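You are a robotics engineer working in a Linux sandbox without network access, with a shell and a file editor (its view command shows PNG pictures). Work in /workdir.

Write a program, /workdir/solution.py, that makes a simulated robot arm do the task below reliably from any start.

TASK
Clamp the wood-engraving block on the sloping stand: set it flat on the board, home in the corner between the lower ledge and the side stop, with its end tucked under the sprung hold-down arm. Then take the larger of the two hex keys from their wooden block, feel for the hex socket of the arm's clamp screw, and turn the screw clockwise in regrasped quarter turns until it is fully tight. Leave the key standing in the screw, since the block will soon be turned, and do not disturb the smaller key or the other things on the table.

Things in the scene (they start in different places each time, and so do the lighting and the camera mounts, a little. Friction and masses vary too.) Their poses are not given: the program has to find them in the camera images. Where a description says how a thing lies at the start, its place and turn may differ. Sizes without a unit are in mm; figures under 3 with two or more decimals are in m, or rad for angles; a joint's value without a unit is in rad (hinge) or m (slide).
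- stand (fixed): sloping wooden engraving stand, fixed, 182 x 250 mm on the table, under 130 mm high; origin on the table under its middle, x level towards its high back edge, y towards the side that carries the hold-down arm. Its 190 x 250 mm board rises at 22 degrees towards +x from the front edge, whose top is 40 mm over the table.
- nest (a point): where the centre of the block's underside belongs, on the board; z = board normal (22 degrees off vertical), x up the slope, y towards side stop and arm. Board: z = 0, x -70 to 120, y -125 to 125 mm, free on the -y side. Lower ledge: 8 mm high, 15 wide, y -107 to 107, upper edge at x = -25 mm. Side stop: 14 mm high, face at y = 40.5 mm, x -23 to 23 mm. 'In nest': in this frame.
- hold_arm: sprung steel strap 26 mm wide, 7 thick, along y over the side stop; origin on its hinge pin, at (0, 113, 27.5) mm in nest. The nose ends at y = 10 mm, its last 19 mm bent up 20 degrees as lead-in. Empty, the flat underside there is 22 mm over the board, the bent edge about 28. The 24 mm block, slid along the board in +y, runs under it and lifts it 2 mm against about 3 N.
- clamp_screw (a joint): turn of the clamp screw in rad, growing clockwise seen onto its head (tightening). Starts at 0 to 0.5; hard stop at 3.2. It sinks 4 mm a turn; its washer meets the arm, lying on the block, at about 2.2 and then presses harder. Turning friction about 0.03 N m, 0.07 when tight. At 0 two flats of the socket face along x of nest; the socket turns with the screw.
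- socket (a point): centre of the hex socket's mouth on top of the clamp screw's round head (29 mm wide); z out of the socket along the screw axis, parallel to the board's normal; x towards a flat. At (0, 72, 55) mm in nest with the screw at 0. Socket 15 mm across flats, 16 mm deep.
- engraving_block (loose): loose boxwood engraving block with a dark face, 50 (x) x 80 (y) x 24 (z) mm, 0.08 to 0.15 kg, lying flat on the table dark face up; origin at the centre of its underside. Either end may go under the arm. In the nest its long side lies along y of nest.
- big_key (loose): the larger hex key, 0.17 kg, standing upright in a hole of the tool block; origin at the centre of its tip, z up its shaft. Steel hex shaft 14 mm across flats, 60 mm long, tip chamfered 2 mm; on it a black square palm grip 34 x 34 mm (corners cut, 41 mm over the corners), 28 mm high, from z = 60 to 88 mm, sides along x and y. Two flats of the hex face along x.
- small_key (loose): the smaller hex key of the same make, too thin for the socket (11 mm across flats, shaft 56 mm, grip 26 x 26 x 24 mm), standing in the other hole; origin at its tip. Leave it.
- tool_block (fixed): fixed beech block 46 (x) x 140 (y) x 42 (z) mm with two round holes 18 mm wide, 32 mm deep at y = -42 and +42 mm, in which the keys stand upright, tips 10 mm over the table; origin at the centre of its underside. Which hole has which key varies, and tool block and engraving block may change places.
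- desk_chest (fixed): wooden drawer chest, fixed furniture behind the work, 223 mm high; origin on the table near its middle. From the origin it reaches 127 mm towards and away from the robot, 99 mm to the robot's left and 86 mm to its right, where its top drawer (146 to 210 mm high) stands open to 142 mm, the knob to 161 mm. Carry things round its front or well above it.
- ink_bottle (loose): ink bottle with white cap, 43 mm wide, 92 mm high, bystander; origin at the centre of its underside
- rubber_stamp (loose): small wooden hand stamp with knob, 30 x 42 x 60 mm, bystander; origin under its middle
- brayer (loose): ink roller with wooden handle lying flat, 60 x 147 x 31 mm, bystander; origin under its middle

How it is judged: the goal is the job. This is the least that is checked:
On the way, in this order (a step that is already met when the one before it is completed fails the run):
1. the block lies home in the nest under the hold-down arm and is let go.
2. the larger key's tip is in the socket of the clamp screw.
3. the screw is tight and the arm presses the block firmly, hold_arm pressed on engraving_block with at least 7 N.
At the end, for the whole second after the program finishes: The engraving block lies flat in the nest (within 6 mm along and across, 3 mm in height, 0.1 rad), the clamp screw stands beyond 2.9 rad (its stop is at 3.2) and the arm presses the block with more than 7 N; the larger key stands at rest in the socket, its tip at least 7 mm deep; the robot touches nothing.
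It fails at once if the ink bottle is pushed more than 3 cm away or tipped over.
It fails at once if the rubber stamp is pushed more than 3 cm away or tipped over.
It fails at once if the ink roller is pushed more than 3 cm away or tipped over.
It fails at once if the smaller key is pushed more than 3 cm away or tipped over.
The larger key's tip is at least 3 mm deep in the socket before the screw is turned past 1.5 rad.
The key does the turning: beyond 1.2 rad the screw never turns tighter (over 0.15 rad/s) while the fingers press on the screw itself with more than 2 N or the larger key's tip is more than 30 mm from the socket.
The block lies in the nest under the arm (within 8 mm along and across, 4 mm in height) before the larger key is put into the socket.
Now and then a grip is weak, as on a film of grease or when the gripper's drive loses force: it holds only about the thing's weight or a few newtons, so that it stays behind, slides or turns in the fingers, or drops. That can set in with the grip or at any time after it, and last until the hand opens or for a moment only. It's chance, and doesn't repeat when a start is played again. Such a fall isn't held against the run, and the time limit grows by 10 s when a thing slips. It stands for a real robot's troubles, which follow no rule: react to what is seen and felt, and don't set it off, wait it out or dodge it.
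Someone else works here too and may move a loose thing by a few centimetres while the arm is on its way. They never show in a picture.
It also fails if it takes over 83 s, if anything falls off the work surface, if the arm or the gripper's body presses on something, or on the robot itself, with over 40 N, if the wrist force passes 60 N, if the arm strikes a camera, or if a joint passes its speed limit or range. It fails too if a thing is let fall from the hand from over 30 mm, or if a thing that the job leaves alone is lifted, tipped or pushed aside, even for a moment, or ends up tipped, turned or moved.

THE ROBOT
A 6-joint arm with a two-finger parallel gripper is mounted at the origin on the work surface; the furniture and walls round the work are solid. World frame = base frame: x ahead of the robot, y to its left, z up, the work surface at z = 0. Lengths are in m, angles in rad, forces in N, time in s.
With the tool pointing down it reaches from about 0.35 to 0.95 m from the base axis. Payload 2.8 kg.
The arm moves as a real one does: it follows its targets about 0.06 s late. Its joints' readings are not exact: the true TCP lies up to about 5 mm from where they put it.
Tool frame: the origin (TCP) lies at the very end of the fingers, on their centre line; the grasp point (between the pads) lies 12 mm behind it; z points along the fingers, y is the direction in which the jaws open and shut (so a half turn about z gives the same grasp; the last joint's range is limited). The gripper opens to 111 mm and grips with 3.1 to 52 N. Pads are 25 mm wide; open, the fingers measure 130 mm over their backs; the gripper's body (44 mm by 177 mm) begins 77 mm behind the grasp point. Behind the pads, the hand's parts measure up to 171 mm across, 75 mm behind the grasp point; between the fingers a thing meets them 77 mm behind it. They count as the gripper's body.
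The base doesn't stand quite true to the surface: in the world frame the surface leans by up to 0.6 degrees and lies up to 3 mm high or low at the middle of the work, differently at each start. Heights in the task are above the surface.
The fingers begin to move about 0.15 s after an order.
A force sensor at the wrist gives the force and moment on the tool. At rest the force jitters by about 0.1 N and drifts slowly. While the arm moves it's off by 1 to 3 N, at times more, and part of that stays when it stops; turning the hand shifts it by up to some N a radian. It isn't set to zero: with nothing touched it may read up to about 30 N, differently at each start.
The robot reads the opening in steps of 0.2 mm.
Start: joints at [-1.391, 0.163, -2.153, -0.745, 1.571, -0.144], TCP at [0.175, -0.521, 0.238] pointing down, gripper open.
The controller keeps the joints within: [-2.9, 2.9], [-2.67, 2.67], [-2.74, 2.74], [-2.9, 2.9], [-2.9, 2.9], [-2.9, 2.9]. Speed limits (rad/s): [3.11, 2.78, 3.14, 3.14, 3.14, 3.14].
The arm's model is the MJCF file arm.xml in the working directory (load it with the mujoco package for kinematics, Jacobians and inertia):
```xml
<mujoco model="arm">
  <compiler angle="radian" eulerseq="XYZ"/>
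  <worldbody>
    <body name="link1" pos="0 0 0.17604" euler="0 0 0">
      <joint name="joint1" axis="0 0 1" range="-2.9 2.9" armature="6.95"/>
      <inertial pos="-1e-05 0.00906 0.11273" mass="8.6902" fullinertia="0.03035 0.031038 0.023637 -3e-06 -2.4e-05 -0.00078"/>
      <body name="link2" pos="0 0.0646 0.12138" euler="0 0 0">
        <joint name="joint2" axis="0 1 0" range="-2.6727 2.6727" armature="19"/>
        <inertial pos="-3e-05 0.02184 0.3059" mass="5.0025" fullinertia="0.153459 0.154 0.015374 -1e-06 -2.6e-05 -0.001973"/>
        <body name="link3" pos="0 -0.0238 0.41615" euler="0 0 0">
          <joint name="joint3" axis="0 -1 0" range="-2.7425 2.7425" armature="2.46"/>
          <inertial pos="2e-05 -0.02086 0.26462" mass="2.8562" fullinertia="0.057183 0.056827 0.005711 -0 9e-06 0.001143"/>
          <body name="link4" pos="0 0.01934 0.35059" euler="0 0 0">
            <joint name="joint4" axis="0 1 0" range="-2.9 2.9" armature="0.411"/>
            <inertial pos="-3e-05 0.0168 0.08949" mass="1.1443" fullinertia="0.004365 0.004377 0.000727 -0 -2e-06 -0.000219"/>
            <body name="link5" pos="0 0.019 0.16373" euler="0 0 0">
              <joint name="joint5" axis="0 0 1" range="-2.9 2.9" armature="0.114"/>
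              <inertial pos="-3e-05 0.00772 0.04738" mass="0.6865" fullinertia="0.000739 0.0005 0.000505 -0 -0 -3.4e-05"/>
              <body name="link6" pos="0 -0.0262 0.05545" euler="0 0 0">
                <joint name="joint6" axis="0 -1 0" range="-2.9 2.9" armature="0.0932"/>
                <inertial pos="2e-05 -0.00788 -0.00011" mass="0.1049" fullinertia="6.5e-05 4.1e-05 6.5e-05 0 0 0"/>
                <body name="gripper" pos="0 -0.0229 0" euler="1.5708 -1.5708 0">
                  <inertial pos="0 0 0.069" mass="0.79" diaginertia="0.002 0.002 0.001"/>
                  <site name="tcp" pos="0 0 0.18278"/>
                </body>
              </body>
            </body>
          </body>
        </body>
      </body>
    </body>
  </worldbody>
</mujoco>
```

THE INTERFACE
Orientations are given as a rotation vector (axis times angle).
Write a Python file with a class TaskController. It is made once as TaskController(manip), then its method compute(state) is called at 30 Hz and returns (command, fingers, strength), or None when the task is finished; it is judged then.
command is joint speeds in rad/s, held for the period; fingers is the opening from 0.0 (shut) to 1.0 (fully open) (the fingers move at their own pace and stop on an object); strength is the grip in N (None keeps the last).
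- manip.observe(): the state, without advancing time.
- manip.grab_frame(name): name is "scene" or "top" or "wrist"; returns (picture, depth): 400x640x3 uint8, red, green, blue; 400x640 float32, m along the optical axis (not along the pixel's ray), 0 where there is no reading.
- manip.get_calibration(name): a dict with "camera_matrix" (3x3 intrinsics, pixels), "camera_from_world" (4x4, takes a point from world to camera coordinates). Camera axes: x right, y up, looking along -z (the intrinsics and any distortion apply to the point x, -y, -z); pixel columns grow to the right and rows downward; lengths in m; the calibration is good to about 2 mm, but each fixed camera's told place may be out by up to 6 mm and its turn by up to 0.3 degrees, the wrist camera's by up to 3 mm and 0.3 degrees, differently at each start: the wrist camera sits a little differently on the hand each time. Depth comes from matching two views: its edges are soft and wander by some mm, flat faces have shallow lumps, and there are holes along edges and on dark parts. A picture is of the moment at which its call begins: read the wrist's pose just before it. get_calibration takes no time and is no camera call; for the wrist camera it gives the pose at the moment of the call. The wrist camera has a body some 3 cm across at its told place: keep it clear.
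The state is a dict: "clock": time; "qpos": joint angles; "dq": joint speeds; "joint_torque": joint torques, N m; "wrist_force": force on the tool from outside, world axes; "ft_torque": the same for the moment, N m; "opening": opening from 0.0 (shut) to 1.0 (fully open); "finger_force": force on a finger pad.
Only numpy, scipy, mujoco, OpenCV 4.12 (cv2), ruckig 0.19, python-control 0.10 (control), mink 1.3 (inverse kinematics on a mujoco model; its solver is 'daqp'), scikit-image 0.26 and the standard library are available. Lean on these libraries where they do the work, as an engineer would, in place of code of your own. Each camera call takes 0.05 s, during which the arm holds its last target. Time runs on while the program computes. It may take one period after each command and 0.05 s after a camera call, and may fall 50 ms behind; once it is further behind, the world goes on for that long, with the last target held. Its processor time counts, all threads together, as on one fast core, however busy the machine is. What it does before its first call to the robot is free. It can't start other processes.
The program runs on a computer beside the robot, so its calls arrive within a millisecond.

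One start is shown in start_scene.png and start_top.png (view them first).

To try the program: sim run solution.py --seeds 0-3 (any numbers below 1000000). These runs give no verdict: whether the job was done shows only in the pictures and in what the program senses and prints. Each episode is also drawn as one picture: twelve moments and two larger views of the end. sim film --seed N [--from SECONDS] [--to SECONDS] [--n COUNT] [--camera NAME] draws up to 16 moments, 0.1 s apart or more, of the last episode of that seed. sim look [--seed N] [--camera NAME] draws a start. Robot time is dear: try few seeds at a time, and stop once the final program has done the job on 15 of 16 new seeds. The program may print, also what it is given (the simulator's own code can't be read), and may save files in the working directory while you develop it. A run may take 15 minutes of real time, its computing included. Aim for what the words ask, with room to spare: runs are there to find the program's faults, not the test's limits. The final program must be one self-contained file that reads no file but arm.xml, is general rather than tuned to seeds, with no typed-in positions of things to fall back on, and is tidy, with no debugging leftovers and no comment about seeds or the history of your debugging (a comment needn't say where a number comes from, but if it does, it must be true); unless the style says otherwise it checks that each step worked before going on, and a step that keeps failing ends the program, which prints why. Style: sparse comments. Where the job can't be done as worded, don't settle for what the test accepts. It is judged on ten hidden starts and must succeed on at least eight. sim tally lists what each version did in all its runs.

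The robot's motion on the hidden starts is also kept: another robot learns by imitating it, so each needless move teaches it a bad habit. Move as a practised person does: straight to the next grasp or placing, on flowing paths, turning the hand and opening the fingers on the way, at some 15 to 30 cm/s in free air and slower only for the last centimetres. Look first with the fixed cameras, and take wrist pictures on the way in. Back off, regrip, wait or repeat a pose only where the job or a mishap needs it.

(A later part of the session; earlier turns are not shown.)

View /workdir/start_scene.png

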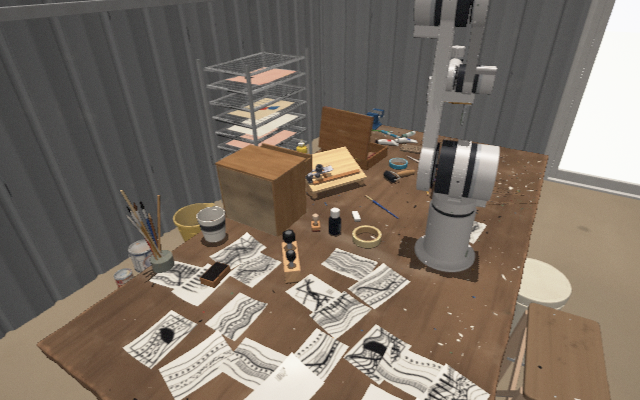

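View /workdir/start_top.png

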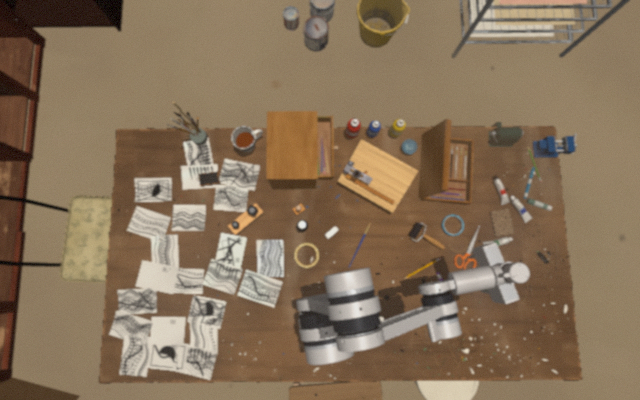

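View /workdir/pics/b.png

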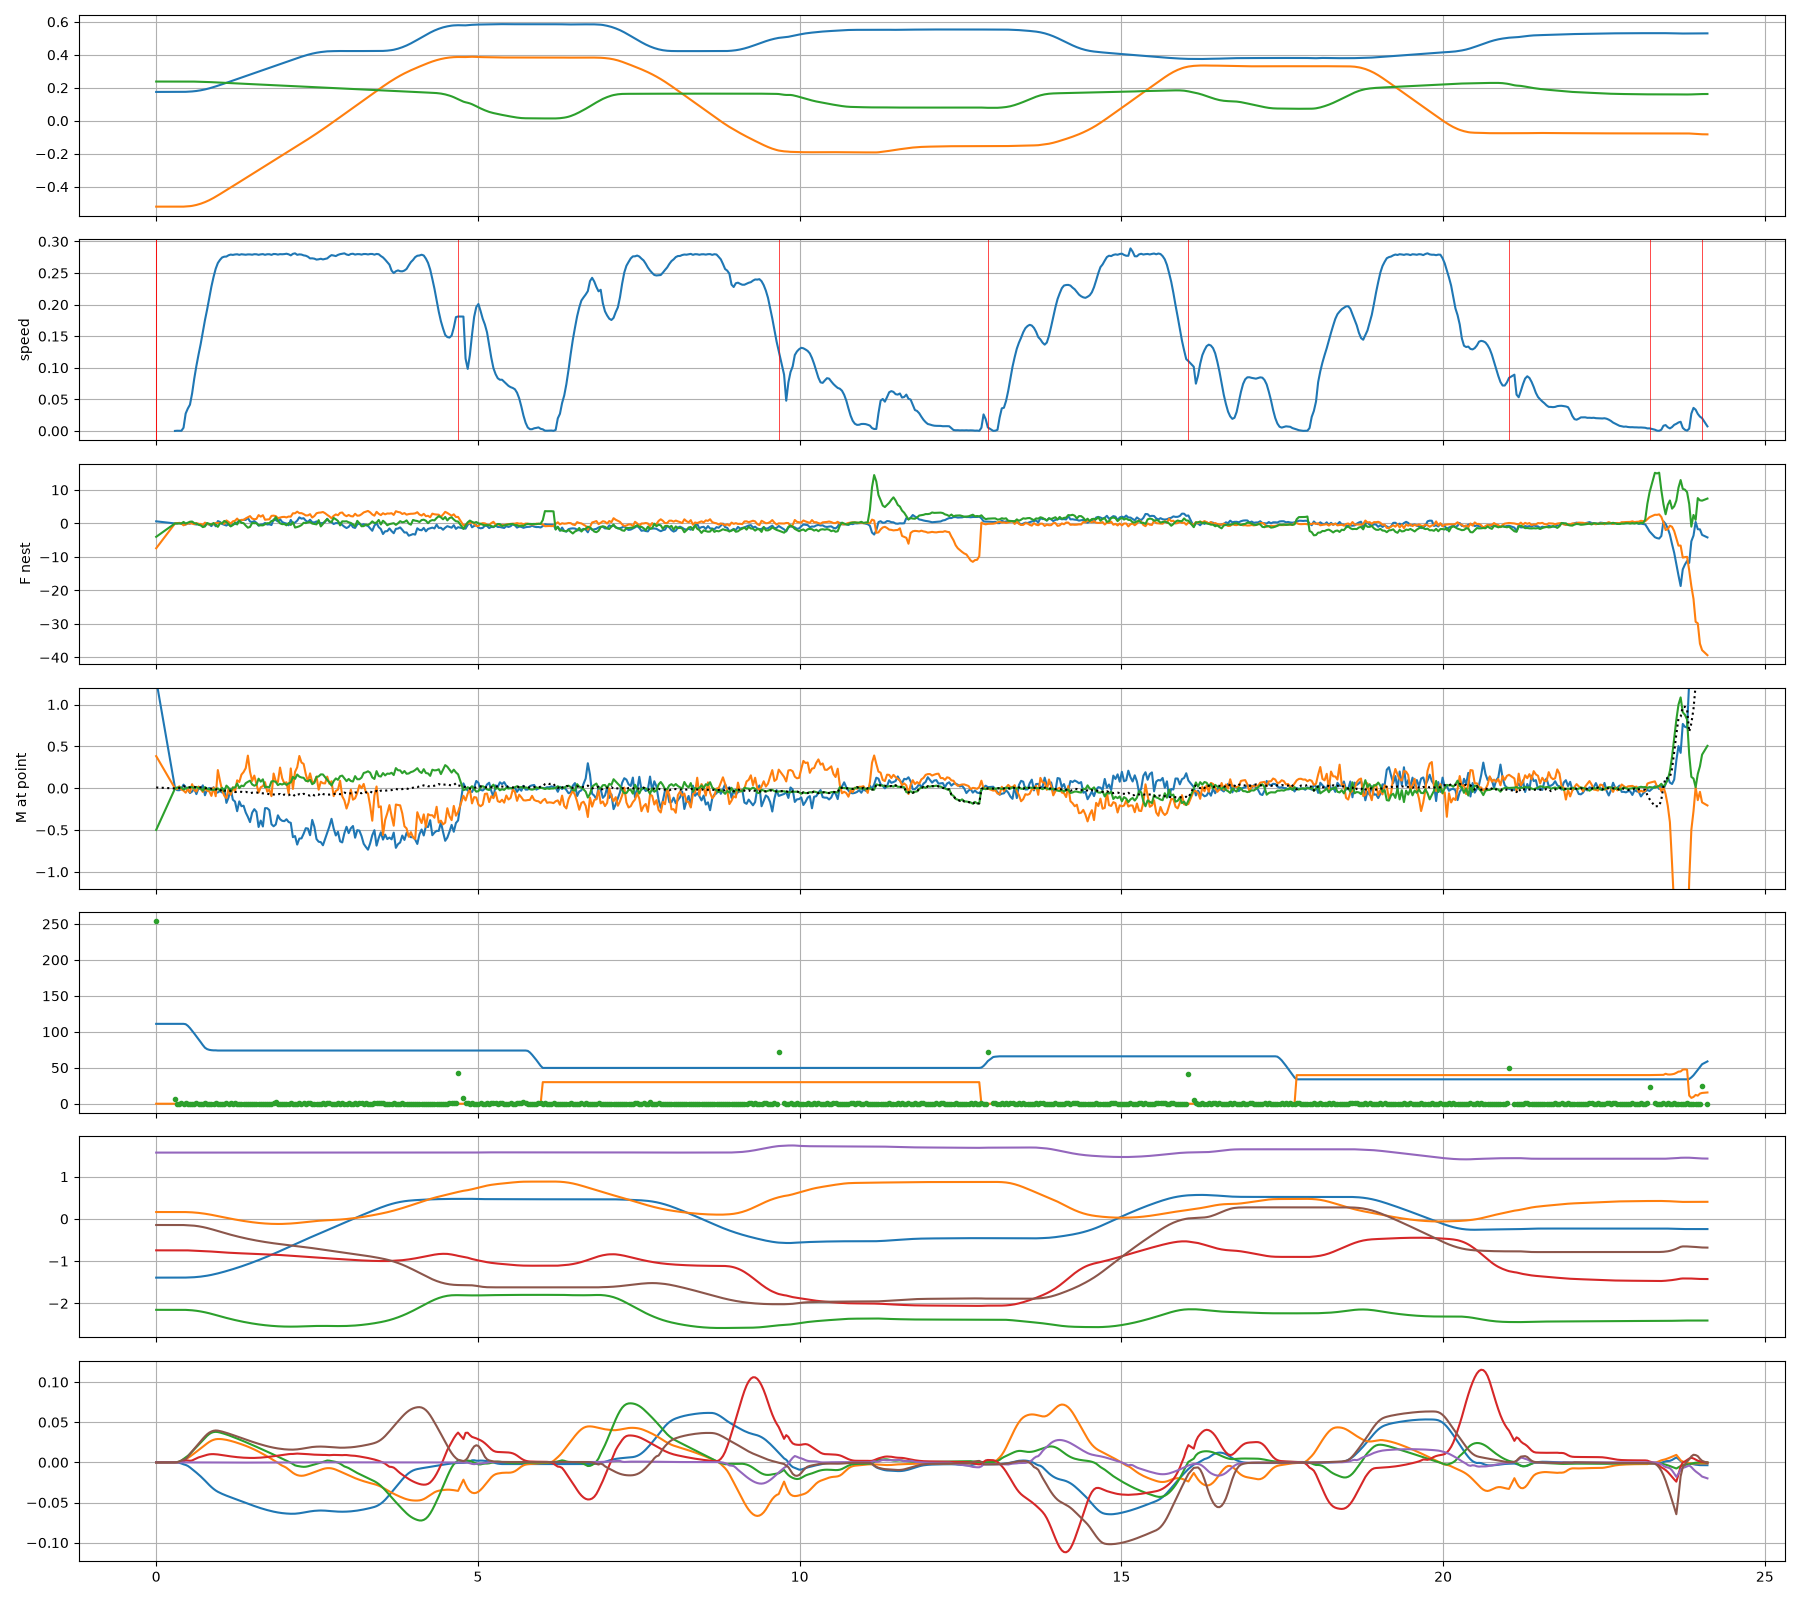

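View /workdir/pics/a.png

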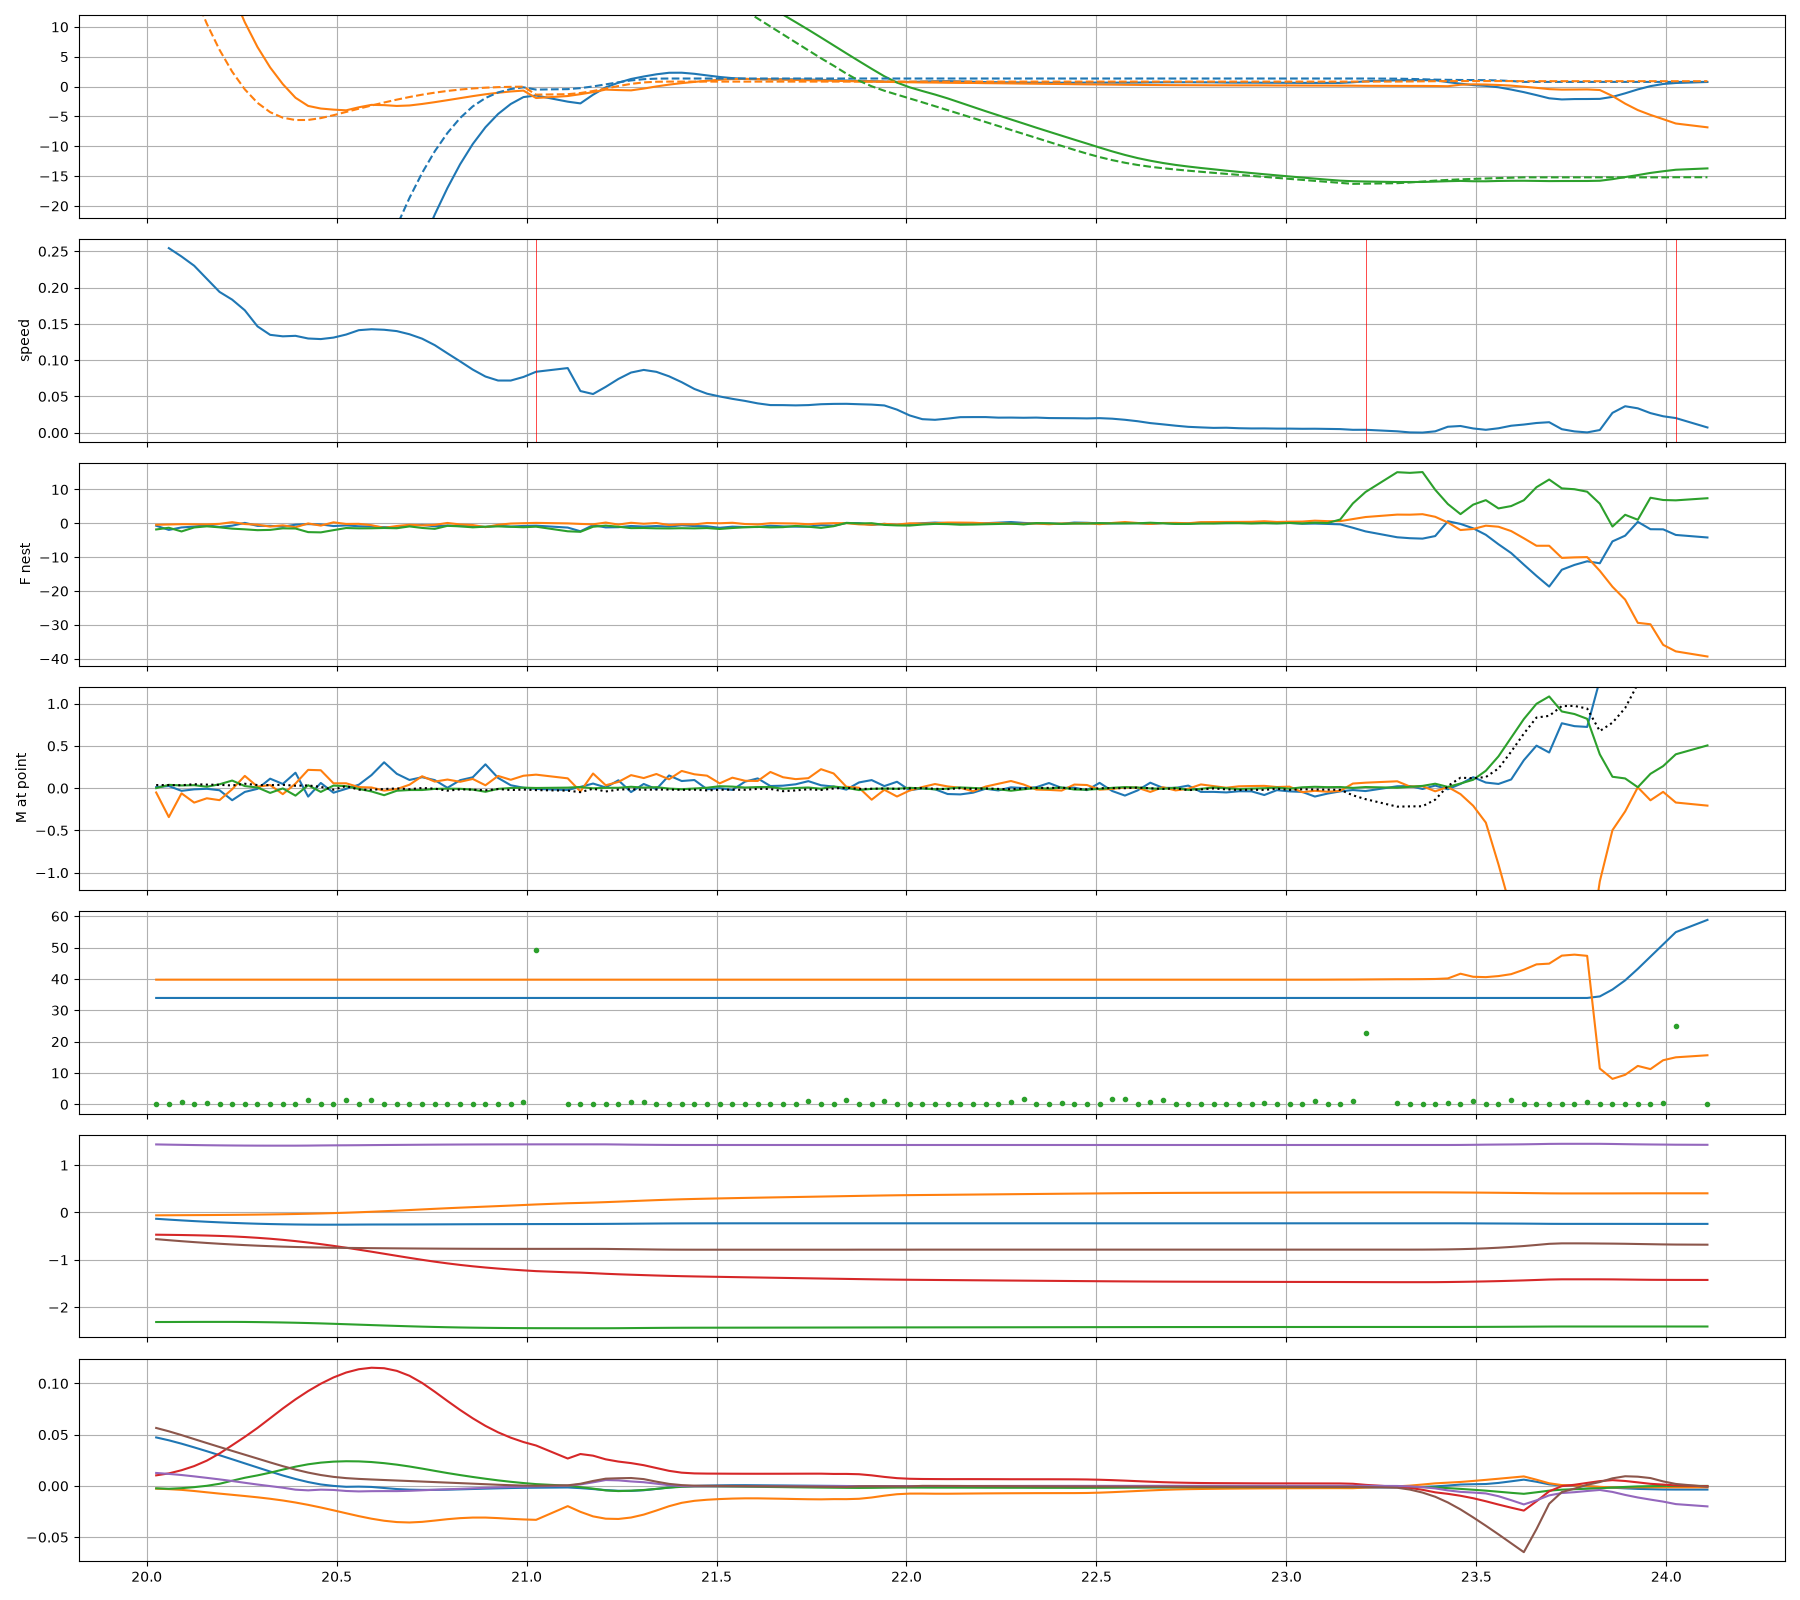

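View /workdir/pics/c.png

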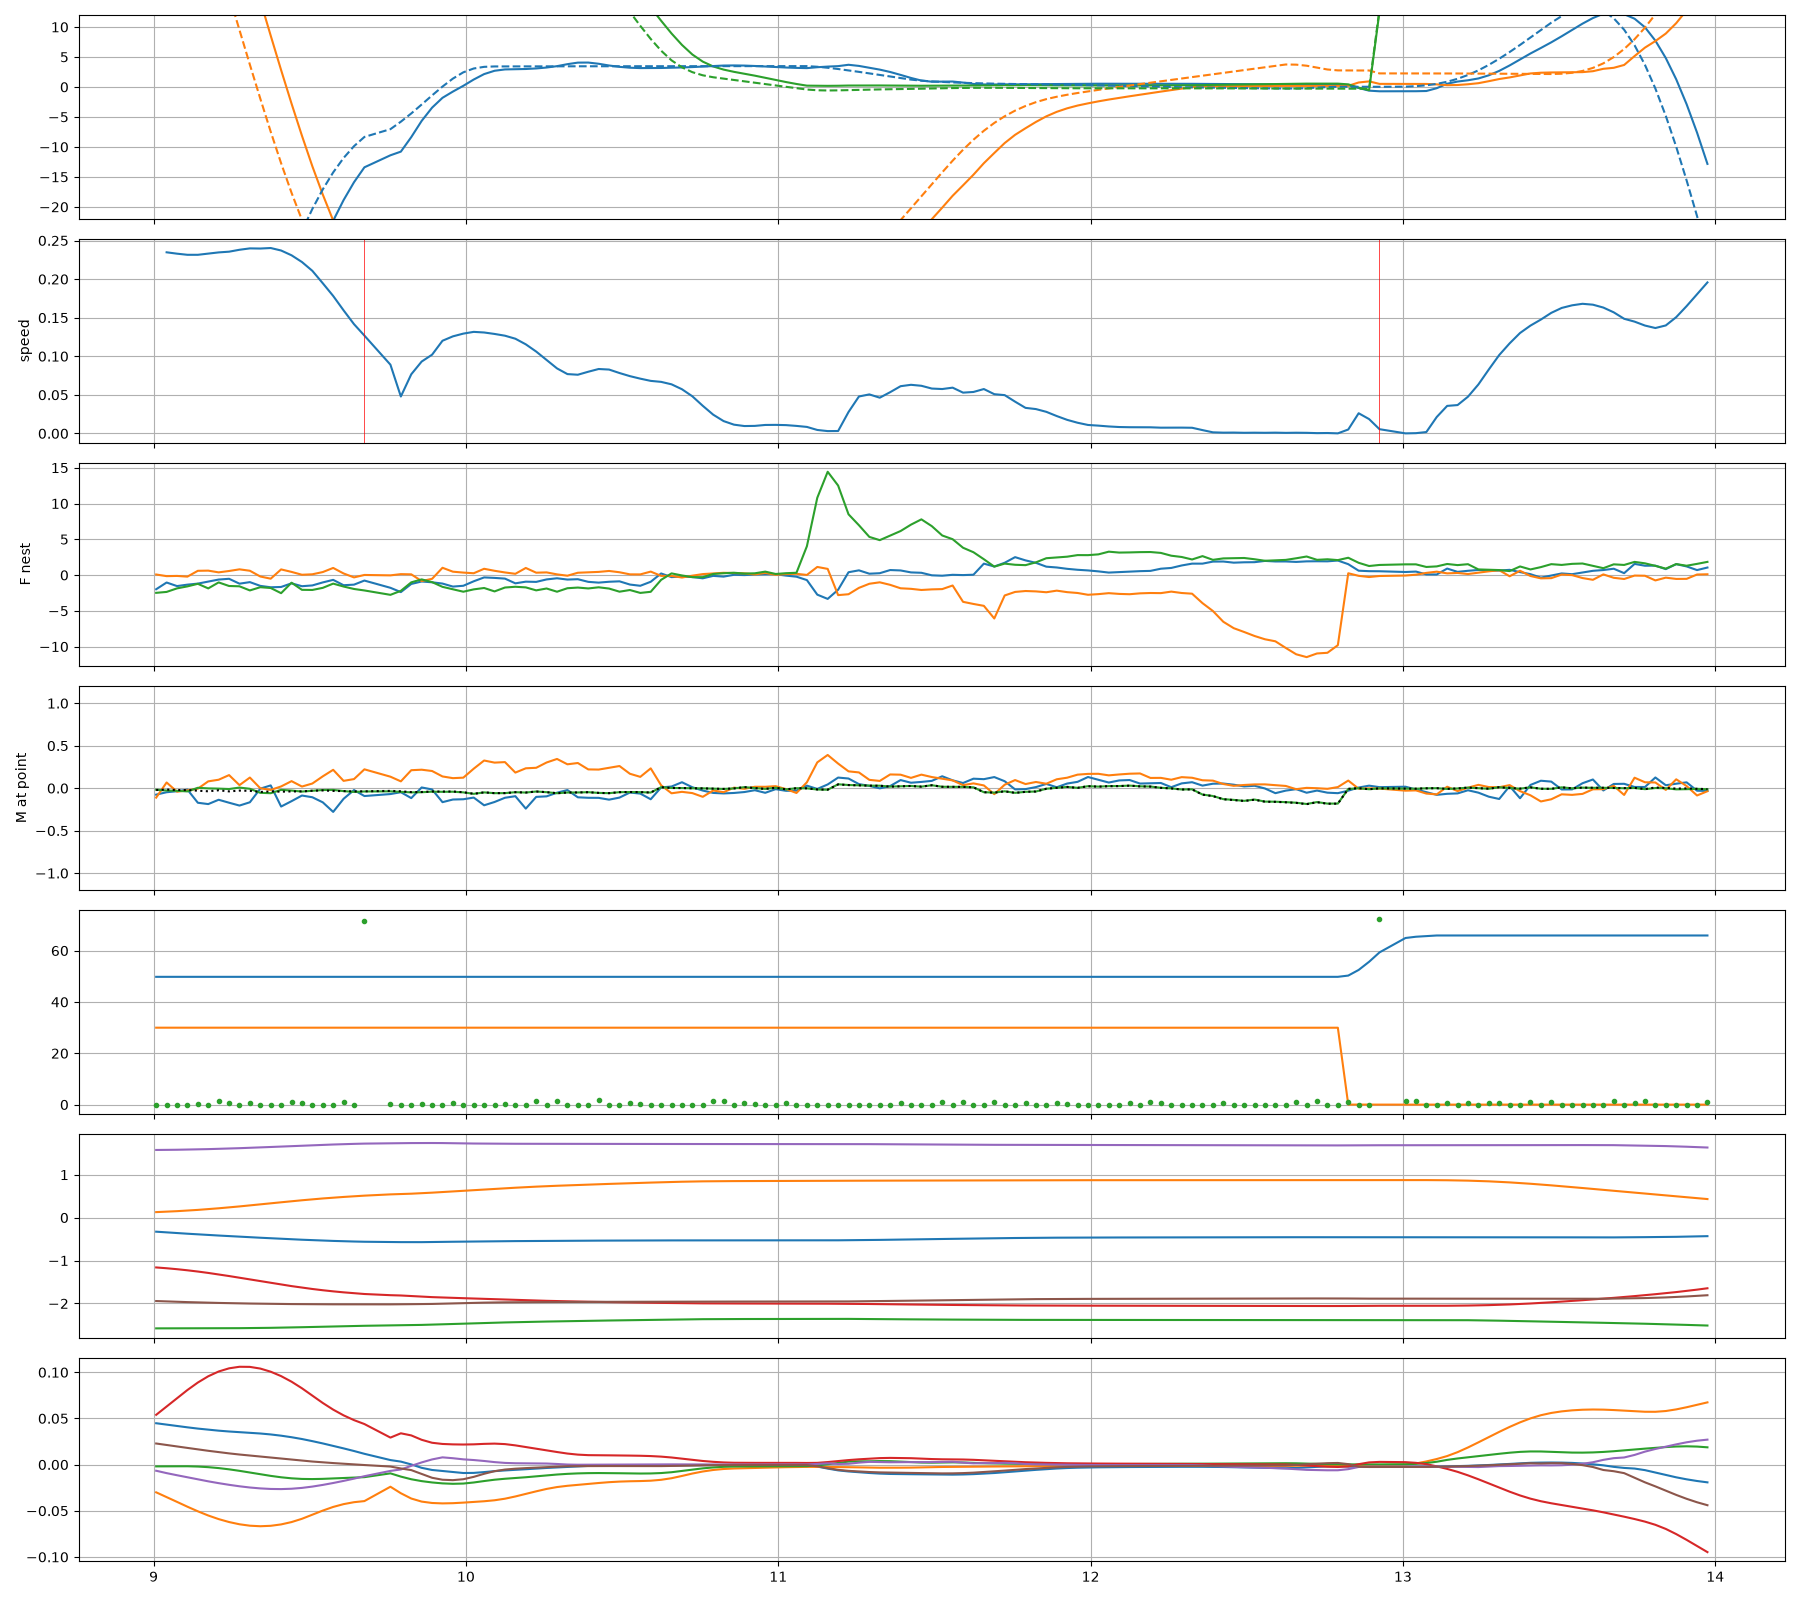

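```bash
cd /workdir; python dev/plot.py 0 22.5 31 b; cat > dev/t5.py <<'E'
import os,sys; os.chdir('/workdir'); sys.path.insert(0,'dev')
from t3 import *
import matplotlib; matplotlib.use('Agg'); import matplotlib.pyplot as plt
np.set_printoptions(precision=4,suppress=True,linewidth=200)
d,V=load(1); N=Frame(*d['nest']); S=Survey(V[1]); ch=S.chest(); print(ch.p,N.p,N.yaw,N.out([0,.072,.055]))
f,a=plt.subplots(2,3,figsize=(21,14)); a=a.ravel()
for i in (3,4,6,7):
    p=V[i].points(WORLD,(.42,-.14,.02),(.8,.1,.3),2)
    q=p[(p[:,2]>.14)&(p[:,2]<.235)]; a[0].plot(q[:,0],q[:,1],',')
    q=p[(p[:,0]>.5)&(p[:,0]<.56)]; a[1].plot(q[:,1],q[:,2],',')
    q=p[(p[:,1]>-.05)&(p[:,1]<.0)]; a[2].plot(q[:,0],q[:,2],',')
lo,hi=ch.out(CHEST_LO),ch.out(CHEST_HI); a[0].plot([lo[0],lo[0],hi[0]],[.1,lo[1],lo[1]],'k')
arm=Arm(); l=[l for l in d['log'] if l['clock']<23.55][-1]; s=arm.spheres(l['qpos'],.034)
for k,(i,j) in enumerate(((0,1),(1,2),(0,2))):
    for c in s[:30]: a[k].add_patch(plt.Circle((c[i],c[j]),c[3],fill=False,lw=.5))
    a[k].set_aspect('equal'); a[k].grid()
a[3].imshow(V[7].colour); a[4].imshow(V[8].colour); a[5].imshow(V[3].colour)
plt.tight_layout(); plt.savefig('pics/a.png')
E
python dev/t5.py
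```

View /workdir/pics/a.png

View /workdir/pics/b.png

```text
[0.6346 0.1171 0.    ] [ 0.5583 -0.1547  0.0672] -0.11642439396844682 [ 0.5464 -0.0806  0.1179]
```

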